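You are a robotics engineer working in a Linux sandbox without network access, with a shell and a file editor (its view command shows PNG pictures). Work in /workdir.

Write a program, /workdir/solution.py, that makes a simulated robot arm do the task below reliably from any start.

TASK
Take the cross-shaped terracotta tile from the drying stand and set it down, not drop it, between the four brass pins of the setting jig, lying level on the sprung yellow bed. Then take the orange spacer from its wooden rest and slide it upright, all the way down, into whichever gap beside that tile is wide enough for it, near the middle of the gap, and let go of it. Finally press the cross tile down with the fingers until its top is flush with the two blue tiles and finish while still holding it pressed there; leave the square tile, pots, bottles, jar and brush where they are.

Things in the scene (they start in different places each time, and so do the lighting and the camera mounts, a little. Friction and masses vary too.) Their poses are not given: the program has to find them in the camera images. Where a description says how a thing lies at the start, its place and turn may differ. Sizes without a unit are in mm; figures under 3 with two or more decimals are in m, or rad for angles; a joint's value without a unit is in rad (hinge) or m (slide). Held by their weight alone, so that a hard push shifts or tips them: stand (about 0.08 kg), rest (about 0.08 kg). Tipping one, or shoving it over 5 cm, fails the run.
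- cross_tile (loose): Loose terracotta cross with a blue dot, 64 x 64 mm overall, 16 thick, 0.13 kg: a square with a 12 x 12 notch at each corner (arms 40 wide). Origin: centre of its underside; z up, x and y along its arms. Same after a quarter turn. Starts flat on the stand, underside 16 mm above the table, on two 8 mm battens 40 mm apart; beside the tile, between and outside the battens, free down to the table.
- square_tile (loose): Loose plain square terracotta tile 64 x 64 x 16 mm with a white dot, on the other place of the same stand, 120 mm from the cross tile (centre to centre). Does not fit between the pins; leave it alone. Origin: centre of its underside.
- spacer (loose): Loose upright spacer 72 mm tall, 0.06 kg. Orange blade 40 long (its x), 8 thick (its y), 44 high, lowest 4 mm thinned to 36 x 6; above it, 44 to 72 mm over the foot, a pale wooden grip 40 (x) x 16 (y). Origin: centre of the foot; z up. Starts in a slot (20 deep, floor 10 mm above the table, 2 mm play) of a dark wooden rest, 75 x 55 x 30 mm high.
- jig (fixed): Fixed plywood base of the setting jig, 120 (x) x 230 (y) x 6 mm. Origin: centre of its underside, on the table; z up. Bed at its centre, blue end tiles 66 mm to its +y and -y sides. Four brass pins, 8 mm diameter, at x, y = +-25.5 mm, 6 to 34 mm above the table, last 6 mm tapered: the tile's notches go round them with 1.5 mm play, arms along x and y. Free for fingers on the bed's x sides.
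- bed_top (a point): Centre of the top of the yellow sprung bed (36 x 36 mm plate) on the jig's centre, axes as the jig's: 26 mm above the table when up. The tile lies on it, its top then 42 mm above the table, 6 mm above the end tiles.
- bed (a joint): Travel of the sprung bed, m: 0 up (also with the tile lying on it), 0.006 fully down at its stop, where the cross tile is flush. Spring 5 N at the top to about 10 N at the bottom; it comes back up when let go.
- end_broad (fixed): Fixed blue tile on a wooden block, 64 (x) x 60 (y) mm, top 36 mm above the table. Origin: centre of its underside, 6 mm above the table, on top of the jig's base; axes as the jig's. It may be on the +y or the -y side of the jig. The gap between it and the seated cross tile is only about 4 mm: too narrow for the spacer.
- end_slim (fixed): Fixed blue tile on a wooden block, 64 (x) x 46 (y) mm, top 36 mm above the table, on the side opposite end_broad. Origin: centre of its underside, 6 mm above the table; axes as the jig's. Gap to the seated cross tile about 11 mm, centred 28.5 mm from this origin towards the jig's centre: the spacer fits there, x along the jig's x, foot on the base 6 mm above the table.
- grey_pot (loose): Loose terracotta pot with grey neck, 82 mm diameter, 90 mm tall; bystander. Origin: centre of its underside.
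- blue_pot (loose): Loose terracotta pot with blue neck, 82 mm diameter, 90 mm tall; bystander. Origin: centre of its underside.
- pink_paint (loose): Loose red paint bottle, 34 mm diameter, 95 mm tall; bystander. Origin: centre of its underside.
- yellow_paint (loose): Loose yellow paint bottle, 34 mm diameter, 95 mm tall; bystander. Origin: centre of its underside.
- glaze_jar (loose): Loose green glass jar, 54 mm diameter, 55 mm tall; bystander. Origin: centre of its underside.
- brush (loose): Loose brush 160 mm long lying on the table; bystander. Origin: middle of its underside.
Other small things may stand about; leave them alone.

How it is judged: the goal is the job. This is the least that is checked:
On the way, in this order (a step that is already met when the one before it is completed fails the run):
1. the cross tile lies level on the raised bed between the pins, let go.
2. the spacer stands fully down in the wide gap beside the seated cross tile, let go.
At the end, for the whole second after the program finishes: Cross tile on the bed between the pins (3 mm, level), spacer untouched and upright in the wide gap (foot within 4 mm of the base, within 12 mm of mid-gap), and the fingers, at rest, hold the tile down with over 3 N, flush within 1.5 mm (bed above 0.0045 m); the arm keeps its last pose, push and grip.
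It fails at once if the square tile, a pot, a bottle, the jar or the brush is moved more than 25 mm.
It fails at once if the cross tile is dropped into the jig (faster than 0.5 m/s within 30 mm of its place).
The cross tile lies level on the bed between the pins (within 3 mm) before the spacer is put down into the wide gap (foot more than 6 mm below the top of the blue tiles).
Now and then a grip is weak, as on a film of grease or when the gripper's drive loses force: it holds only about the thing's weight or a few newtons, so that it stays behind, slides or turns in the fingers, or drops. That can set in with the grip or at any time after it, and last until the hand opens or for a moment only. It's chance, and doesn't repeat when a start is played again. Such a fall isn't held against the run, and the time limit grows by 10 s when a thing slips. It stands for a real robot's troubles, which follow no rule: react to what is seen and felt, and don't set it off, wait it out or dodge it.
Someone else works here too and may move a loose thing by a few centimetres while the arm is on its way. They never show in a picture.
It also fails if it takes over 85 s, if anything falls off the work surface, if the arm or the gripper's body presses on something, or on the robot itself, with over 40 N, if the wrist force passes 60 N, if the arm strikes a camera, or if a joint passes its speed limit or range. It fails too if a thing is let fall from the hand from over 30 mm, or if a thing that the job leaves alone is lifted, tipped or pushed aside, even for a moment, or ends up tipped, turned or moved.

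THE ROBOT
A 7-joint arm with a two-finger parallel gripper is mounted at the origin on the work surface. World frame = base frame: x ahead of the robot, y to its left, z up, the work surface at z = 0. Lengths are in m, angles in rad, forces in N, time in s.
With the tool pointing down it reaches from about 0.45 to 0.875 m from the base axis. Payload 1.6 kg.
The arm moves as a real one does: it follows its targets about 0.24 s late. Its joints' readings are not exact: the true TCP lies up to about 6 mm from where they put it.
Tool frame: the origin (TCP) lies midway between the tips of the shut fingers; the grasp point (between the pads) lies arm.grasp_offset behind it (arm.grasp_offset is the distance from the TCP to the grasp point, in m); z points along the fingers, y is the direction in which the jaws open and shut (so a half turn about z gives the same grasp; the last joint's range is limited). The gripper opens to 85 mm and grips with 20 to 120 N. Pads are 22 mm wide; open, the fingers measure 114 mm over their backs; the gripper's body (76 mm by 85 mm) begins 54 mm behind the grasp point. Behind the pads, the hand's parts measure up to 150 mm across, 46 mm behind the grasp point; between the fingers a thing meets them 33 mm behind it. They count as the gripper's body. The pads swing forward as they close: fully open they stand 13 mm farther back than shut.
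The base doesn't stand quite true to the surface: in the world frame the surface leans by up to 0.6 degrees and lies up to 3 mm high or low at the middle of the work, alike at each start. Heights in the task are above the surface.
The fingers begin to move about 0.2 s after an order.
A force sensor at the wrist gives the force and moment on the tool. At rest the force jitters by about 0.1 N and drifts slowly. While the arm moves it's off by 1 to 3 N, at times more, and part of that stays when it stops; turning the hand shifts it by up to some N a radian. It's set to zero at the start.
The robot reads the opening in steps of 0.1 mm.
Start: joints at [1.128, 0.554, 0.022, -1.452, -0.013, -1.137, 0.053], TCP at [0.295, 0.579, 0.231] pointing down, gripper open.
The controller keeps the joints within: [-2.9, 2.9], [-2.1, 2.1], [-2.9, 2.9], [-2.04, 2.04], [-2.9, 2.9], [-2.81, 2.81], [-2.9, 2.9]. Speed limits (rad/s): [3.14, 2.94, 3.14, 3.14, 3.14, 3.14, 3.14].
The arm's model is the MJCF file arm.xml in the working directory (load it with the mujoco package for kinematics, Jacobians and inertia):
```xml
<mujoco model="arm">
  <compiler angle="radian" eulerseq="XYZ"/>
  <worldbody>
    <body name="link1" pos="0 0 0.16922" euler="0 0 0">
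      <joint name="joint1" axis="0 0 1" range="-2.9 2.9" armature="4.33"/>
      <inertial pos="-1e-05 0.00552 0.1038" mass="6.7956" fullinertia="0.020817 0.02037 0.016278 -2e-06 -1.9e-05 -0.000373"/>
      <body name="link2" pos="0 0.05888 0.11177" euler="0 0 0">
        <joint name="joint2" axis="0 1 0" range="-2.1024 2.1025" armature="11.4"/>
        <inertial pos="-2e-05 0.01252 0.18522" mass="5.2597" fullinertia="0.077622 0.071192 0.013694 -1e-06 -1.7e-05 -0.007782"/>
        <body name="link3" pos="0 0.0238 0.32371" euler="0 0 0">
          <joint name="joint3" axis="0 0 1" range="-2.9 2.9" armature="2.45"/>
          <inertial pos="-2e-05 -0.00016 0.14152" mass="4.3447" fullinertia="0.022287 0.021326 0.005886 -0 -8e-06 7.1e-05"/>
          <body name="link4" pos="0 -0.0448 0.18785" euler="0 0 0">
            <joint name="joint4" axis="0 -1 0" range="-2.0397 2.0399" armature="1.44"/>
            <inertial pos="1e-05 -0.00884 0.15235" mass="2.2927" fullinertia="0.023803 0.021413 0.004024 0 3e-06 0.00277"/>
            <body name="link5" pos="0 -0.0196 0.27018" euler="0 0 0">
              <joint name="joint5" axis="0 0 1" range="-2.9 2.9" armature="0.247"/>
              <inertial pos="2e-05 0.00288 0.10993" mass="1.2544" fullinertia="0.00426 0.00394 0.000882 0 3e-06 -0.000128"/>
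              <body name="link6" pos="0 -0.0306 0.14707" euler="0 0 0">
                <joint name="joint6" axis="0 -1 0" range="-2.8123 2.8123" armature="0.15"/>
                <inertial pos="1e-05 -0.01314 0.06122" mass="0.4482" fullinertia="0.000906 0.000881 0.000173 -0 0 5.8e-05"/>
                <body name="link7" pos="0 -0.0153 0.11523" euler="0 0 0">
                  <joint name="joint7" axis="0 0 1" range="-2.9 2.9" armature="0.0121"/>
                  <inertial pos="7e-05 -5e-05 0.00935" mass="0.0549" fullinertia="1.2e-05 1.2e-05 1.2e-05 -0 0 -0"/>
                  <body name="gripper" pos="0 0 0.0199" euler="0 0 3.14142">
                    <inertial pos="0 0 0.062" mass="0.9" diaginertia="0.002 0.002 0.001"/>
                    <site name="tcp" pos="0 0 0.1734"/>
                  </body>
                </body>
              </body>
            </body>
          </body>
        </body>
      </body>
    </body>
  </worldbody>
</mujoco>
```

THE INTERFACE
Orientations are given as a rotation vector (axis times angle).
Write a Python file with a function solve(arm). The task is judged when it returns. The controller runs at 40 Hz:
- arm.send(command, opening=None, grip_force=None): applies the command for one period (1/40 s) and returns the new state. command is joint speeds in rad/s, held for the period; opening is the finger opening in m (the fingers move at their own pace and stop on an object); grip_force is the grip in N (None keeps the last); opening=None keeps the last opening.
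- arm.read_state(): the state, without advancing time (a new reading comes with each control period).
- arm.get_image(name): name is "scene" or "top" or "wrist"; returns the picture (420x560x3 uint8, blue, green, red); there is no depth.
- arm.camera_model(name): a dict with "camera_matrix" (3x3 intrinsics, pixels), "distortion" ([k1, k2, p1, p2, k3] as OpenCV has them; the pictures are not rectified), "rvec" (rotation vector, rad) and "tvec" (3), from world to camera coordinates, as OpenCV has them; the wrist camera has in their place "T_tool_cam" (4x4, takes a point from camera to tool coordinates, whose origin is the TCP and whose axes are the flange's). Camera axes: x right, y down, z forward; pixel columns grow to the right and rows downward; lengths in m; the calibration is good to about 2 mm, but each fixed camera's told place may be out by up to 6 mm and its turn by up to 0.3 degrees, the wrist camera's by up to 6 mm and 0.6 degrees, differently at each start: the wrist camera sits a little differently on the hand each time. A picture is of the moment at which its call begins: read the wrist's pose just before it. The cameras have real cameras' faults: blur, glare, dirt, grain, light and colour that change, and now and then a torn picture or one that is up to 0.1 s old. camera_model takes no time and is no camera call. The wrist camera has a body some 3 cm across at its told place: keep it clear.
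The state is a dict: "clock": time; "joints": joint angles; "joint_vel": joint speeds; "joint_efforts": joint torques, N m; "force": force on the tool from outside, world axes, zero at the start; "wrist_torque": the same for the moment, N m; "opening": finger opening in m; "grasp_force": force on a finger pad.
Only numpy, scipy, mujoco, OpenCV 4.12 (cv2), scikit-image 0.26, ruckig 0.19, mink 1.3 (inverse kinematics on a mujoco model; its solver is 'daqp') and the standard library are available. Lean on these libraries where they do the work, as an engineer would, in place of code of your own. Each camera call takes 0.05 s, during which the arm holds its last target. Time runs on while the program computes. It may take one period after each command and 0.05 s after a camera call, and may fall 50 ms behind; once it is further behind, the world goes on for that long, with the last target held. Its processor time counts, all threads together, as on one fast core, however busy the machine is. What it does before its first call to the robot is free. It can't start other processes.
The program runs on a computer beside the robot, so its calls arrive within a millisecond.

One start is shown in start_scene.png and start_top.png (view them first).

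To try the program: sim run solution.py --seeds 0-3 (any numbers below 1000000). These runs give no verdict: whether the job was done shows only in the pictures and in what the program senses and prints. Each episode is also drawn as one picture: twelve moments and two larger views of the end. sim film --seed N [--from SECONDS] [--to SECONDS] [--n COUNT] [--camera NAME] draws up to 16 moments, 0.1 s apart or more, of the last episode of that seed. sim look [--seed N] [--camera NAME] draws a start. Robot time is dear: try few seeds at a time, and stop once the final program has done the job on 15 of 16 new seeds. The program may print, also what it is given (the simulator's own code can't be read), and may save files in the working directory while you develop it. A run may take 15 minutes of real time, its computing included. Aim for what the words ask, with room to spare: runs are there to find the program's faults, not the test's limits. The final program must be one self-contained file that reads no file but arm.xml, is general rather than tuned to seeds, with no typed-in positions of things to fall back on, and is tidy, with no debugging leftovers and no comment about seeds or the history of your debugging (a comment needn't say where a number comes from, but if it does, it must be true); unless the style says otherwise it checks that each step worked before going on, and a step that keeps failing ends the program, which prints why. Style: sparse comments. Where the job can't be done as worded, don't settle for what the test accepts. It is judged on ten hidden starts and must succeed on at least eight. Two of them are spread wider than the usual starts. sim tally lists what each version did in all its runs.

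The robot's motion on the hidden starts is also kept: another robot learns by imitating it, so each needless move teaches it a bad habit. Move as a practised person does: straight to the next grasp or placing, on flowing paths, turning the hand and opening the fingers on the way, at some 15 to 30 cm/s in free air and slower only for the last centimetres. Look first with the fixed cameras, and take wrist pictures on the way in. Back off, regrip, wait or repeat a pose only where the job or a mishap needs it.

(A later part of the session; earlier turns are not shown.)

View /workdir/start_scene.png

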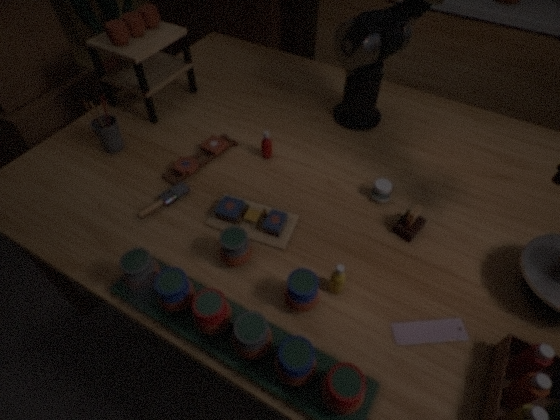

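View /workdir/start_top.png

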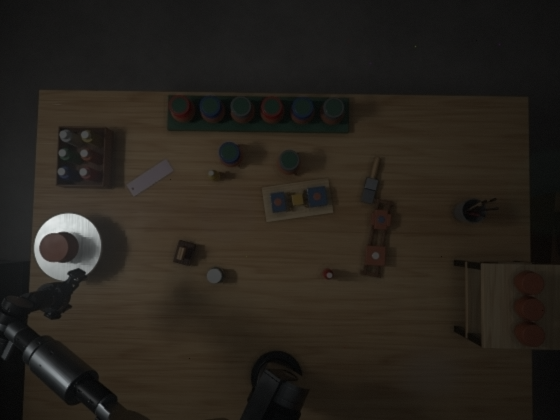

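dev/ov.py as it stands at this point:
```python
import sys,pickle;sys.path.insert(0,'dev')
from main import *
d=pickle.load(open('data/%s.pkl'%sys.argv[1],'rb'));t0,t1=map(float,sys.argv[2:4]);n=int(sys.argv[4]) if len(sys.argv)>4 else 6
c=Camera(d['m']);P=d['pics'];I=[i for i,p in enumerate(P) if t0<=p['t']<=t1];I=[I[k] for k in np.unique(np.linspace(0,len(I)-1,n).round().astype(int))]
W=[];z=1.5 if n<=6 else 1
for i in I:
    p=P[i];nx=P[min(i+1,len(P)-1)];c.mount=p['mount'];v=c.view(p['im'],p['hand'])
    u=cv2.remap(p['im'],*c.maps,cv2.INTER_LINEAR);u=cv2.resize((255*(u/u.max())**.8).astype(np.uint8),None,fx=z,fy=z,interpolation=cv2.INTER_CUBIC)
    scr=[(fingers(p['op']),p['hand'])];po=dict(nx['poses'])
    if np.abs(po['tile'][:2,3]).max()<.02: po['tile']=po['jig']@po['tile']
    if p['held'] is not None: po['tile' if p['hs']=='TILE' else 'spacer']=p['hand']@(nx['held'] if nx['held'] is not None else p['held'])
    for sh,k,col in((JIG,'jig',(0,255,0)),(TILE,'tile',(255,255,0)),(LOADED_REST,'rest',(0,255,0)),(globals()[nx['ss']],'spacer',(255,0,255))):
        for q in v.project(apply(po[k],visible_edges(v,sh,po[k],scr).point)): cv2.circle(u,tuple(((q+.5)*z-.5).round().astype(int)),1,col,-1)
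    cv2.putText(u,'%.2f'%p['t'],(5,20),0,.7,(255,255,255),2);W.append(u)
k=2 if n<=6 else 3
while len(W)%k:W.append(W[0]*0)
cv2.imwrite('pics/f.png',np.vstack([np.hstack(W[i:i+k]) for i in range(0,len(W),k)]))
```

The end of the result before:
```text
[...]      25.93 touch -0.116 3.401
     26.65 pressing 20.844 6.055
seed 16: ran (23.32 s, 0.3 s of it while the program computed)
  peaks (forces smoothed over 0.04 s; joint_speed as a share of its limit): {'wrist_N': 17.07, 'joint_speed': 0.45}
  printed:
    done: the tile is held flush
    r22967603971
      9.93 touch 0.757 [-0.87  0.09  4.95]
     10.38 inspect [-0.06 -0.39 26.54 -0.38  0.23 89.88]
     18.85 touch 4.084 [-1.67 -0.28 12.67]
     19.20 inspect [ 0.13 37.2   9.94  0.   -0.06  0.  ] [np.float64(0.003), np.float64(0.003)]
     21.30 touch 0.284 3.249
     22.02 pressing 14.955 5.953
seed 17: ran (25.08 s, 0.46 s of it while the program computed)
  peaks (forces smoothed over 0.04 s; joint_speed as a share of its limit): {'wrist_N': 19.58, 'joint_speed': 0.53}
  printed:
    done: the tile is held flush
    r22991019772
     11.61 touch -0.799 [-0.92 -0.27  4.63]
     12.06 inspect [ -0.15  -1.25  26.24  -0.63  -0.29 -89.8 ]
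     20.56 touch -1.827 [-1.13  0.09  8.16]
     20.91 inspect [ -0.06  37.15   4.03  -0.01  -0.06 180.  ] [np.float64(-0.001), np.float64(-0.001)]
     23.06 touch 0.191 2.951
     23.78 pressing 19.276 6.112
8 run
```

```bash
cd /workdir; cat > dev/t9.py <<'E'
import sys,pickle,glob;sys.path.insert(0,'dev')
from main import *
W=[]
for f,t in (('r22922949997',18.7),('r22223178523',21.5),('r22967603971',19.0),('r22169036746',21.9)):
    d=pickle.load(open('data/%s.pkl'%f,'rb'));c=Camera(d['m']);P=d['pics'];i=[k for k,p in enumerate(P) if p['t']>t][0];p=P[i];c.mount=p['mount'];v=c.view(p['im'],p['hand'])
    pose=SPACER.settled(p['hand']@P[i-1]['held']);rises=np.arange(-28,22,.5)*MM
    px=v.project(apply(pose,np.array([(.02,0,.044+r) for r in rises])));col=cv2.remap(v.image,px[None].astype(np.float32),None,cv2.INTER_LINEAR)[0]
    u=cv2.remap(p['im'],*c.maps,cv2.INTER_LINEAR);u=cv2.resize((255*(u/u.max())**.8).astype(np.uint8),None,fx=3,fy=3,interpolation=cv2.INTER_CUBIC)
    for q,k in zip(px,col): cv2.circle(u,(int(q[0]*3+40+150*k[1]/(k[0]+6)),int(q[1]*3+1)),2,(0,255,0),-1);cv2.circle(u,(int(q[0]*3+1),int(q[1]*3+1)),0,(255,0,0),-1)
    W.append(u[450:1200,660:1130])
cv2.imwrite('pics/z.png',np.hstack(W))
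E
python dev/t9.py; grep -E "SPACER|rise|REST" data/r22967603971.txt; grep -E "SPACER|rise|REST" data/r22922949997.txt | head -50;  python dev/ov.py r22922949997 18.8 20 2
```

View /workdir/pics/z.png

View /workdir/pics/f.png

```text
 11.85 match LOADED_REST 0.408 [595. 285.   0.   0.   0. 160.]
 11.85 see LOADED_REST 0.717 [595.4  282.7    1.35   0.06   0.04 161.75]
 11.85 see SPACER 0.701 [595.28 282.06  11.23   0.22  -0.67 162.04]
 12.03 match LOADED_REST 0.523 [595.28 283.95   1.3    0.     0.   161.75]
 12.03 see LOADED_REST 0.789 [595.73 282.79   1.31   0.    -0.   161.52]
 12.03 see SPACER 0.456 [595.54 282.29  11.54   0.13   0.25 162.27]
 12.20 see LOADED_REST 0.942 [596.32 283.12   2.47  -0.08  -0.09 161.95]
 12.20 see SPACER 0.816 [595.92 283.25  11.72  -0.35  -0.46 162.1 ]
 12.38 see LOADED_REST 0.956 [596.37 283.31   2.59  -0.09  -0.   162.01]
 12.38 see SPACER 0.927 [595.85 283.59  11.87  -0.44  -0.62 162.57]
 12.55 see LOADED_REST 0.965 [595.85 283.77  -0.27  -0.1    0.06 162.24]
 12.55 see SPACER 0.880 [595.57 284.02   8.9   -0.48  -0.46 162.71]
 12.72 see LOADED_REST 0.964 [596.15 283.35   2.71  -0.12   0.01 162.04]
 12.72 see SPACER 0.925 [596.09 283.51  12.25  -0.49  -0.09 162.31]
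 12.90 see LOADED_REST 0.953 [596.19 283.42   2.75  -0.14   0.01 162.08]
 12.90 see SPACER 0.902 [596.45 283.55  12.29  -0.68   0.26 162.31]
 13.07 see LOADED_REST 0.952 [596.19 283.41   2.7   -0.15   0.01 162.07]
 13.07 see SPACER 0.905 [596.18 283.53  12.05  -0.55  -0.14 162.23]
 13.25 see LOADED_REST 0.973 [596.19 283.37   2.57  -0.18  -0.03 162.  ]
 13.25 see SPACER 0.809 [596.35 283.26  12.2   -0.37   0.28 162.2 ]
 13.43 see LOADED_REST 1.000 [596.07 283.37   2.5   -0.17  -0.03 162.03]
 13.43 see SPACER 0.873 [595.9  283.7   11.77  -0.72  -0.6  162.44]
 14.03 rise 0.748 1.000
 14.03 see SPACER 0.875 [  0.17   0.   -47.86  -0.07  -0.18  -0.04]
 14.43 rise 0.586 0.500
 14.43 see SPACER 0.750 [  0.21  -0.05 -47.86  -0.1   -0.05  -0.02]
 14.82 rise 0.309 -2.000
 14.82 see SPACER 0.491 [  0.55   0.   -47.87   0.02   0.33   0.01]
 15.20 rise 0.379 -4.500
 15.20 see SPACER 0.797 [  0.91  -0.22 -47.92   0.04   0.53  -0.01]
 15.57 rise 0.477 -4.500
 15.57 see SPACER 0.753 [  0.87  -0.19 -47.92  -0.11   0.69   0.01]
 15.75 rise 0.537 -4.500
 15.75 see SPACER 0.776 [  0.74  -0.06 -47.92  -0.09   0.89   0.02]
 15.93 rise 0.453 -4.000
 15.93 see SPACER 0.603 [  0.75  -0.06 -47.91  -0.15   0.51  -0.05]
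 16.10 rise 0.515 -4.500
 16.10 see SPACER 0.307 [  0.67   0.12 -47.88  -0.03   0.55  -0.02]
 16.27 rise 0.462 -4.500
 16.27 see SPACER 0.410 [  0.62   0.07 -47.89  -0.07   0.57  -0.02]
 16.45 rise 0.497 -4.500
 16.45 see SPACER 0.432 [  0.64   0.11 -47.89  -0.09   0.55   0.  ]
 16.62 rise 0.513 -4.500
 16.62 see SPACER 0.339 [  0.67   0.37 -47.88  -0.04   0.52   0.03]
 16.80 rise 0.475 -4.500
 16.80 see SPACER 0.331 [  0.63   0.57 -47.87  -0.08   0.52   0.08]
 16.98 rise 0.511 -4.500
 16.98 see SPACER 0.538 [  0.63  -0.03 -47.88  -0.01   0.54   0.01]
 17.15 rise 0.448 -4.500
 17.15 see SPACER 0.705 [  0.73  -0.14 -47.92  -0.08   0.5   -0.01]
 17.32 rise 0.418 -4.500
 17.32 see SPACER 0.627 [  0.78  -0.11 -47.9    0.08   0.9   -0.  ]
 17.50 rise 0.388 -4.000
 17.50 see SPACER 0.428 [  0.8   -0.   -47.89   0.09   0.58   0.  ]
 17.68 rise 0.399 -4.000
 17.68 see SPACER 0.505 [  0.77  -0.04 -47.9    0.09   0.88   0.02]
 17.85 rise 0.423 -4.500
 17.85 see SPACER 0.434 [  0.75  -0.04 -47.9    0.08   0.87   0.02]
 18.02 rise 0.393 -4.000
 18.02 see SPACER 0.358 [  0.79  -0.   -47.89   0.06   0.61   0.01]
 18.20 rise 0.445 -4.500
 18.20 see SPACER 0.413 [  0.78   0.58 -47.9    0.04   0.82   0.1 ]
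 18.38 rise 0.365 -4.000
 18.38 see SPACER 0.511 [  1.08   0.46 -47.94  -0.03   0.76   0.05]
 18.55 rise 0.454 -4.000
 18.55 see SPACER 0.316 [  0.76  -0.14 -47.9    0.01   0.88   0.01]
 19.12 rise 0.432 3.000
 19.20 rise 0.463 3.000
 12.48 match LOADED_REST 0.557 [630. 245.   0.   0.   0. 160.]
 12.48 see LOADED_REST 0.647 [633.85 244.45 -10.32  -0.02   0.01 160.33]
 12.48 see SPACER 0.629 [634.25 244.61  -1.33  -0.77   0.   160.41]
 12.66 match LOADED_REST 0.528 [630.41 244.07 -10.33   0.     0.   160.33]
 12.66 see LOADED_REST 0.593 [631.72 244.06  -0.12   0.05  -0.   160.55]
 12.66 see SPACER 0.833 [631.75 244.96  10.83  -0.76  -0.45 160.85]
 12.83 match LOADED_REST 0.591 [629.23 244.08  -0.12   0.     0.   160.55]
 12.83 see LOADED_REST 0.839 [629.14 244.76  -0.14   0.    -0.   160.67]
 12.83 see SPACER 0.778 [629.97 244.75  10.27  -0.46  -0.55 160.7 ]
 13.01 see LOADED_REST 0.711 [626.16 244.12  -6.51  -0.    -0.04 160.54]
 13.01 see SPACER 0.751 [626.69 244.97   4.48  -0.46  -1.71 159.02]
 13.18 see LOADED_REST 0.712 [630.19 244.66   2.02   0.15   0.04 159.72]
 13.18 see SPACER 0.891 [630.34 245.14  10.54  -0.51  -0.5  160.73]
 13.36 see LOADED_REST 0.736 [630.48 244.82   1.88   0.13   0.02 160.37]
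 13.36 see SPACER 0.968 [630.69 245.38  10.72  -0.63  -0.44 160.7 ]
 13.53 match LOADED_REST 0.592 [627.69 244.76   2.01   0.     0.   160.37]
 13.53 see LOADED_REST 0.643 [630.7  244.76   2.23  -0.02  -0.06 160.51]
 13.53 see SPACER 0.947 [630.43 245.19  11.07  -0.69  -0.59 160.92]
 13.71 match LOADED_REST 0.604 [630.5  244.74   2.23   0.     0.   160.37]
 13.71 see LOADED_REST 0.624 [630.64 244.76   1.8   -0.09  -0.09 160.63]
 13.71 see SPACER 0.971 [630.14 245.19  10.8   -0.73  -0.75 160.97]
 13.88 match LOADED_REST 0.553 [630.59 244.73   2.22   0.     0.   160.44]
 13.88 see LOADED_REST 0.624 [630.36 244.65   1.33  -0.02   0.02 160.95]
 13.88 see SPACER 0.890 [629.6  245.16  10.62  -0.65  -1.15 161.07]
 14.53 rise 0.528 -25.000
 14.53 see SPACER 0.750 [ -0.29   0.03 -47.9    0.05   0.5    0.02]
 14.93 rise 0.466 1.000
 14.93 see SPACER 0.678 [ -0.58  -0.1  -47.91  -0.01   0.71   0.  ]
 15.31 rise 0.393 1.500
 15.31 see SPACER 0.443 [ -0.35  -0.13 -47.87   0.     0.56  -0.01]
 15.68 rise 0.471 -3.000
 15.68 see SPACER 0.830 [  0.09   0.05 -47.91   0.13   0.04  -0.  ]
 15.86 rise 0.446 -3.000
 15.86 see SPACER 0.676 [ -0.06  -0.06 -47.92   0.01   0.14  -0.03]
 16.03 rise 0.379 -2.500
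 16.03 see SPACER 0.859 [ -0.14   0.17 -47.95   0.06   0.21   0.01]
 16.21 rise 0.391 -2.500
 16.21 see SPACER 0.754 [  0.1    0.34 -47.92   0.05   0.07   0.04]
 16.38 rise 0.437 -2.500
 16.38 see SPACER 0.551 [ -0.04  -0.01 -47.92   0.08   0.18  -0.02]
 16.56 rise 0.394 -2.500
 16.56 see SPACER 0.562 [ -0.05   0.01 -47.91   0.15   0.21  -0.  ]
 16.73 rise 0.406 -2.500
 16.73 see SPACER 0.546 [ -0.18   0.01 -47.91   0.07   0.24  -0.01]
 16.91 rise 0.336 -2.500
 16.91 see SPACER 0.683 [ -0.1    0.05 -47.96   0.06   0.2    0.01]
 17.08 rise 0.342 -2.500
 17.08 see SPACER 0.646 [ -0.18  -0.02 -47.93   0.03   0.26  -0.02]
 17.26 rise 0.368 -2.500
 17.26 see SPACER 0.733 [ -0.23   0.01 -47.93   0.02   0.28  -0.02]
```

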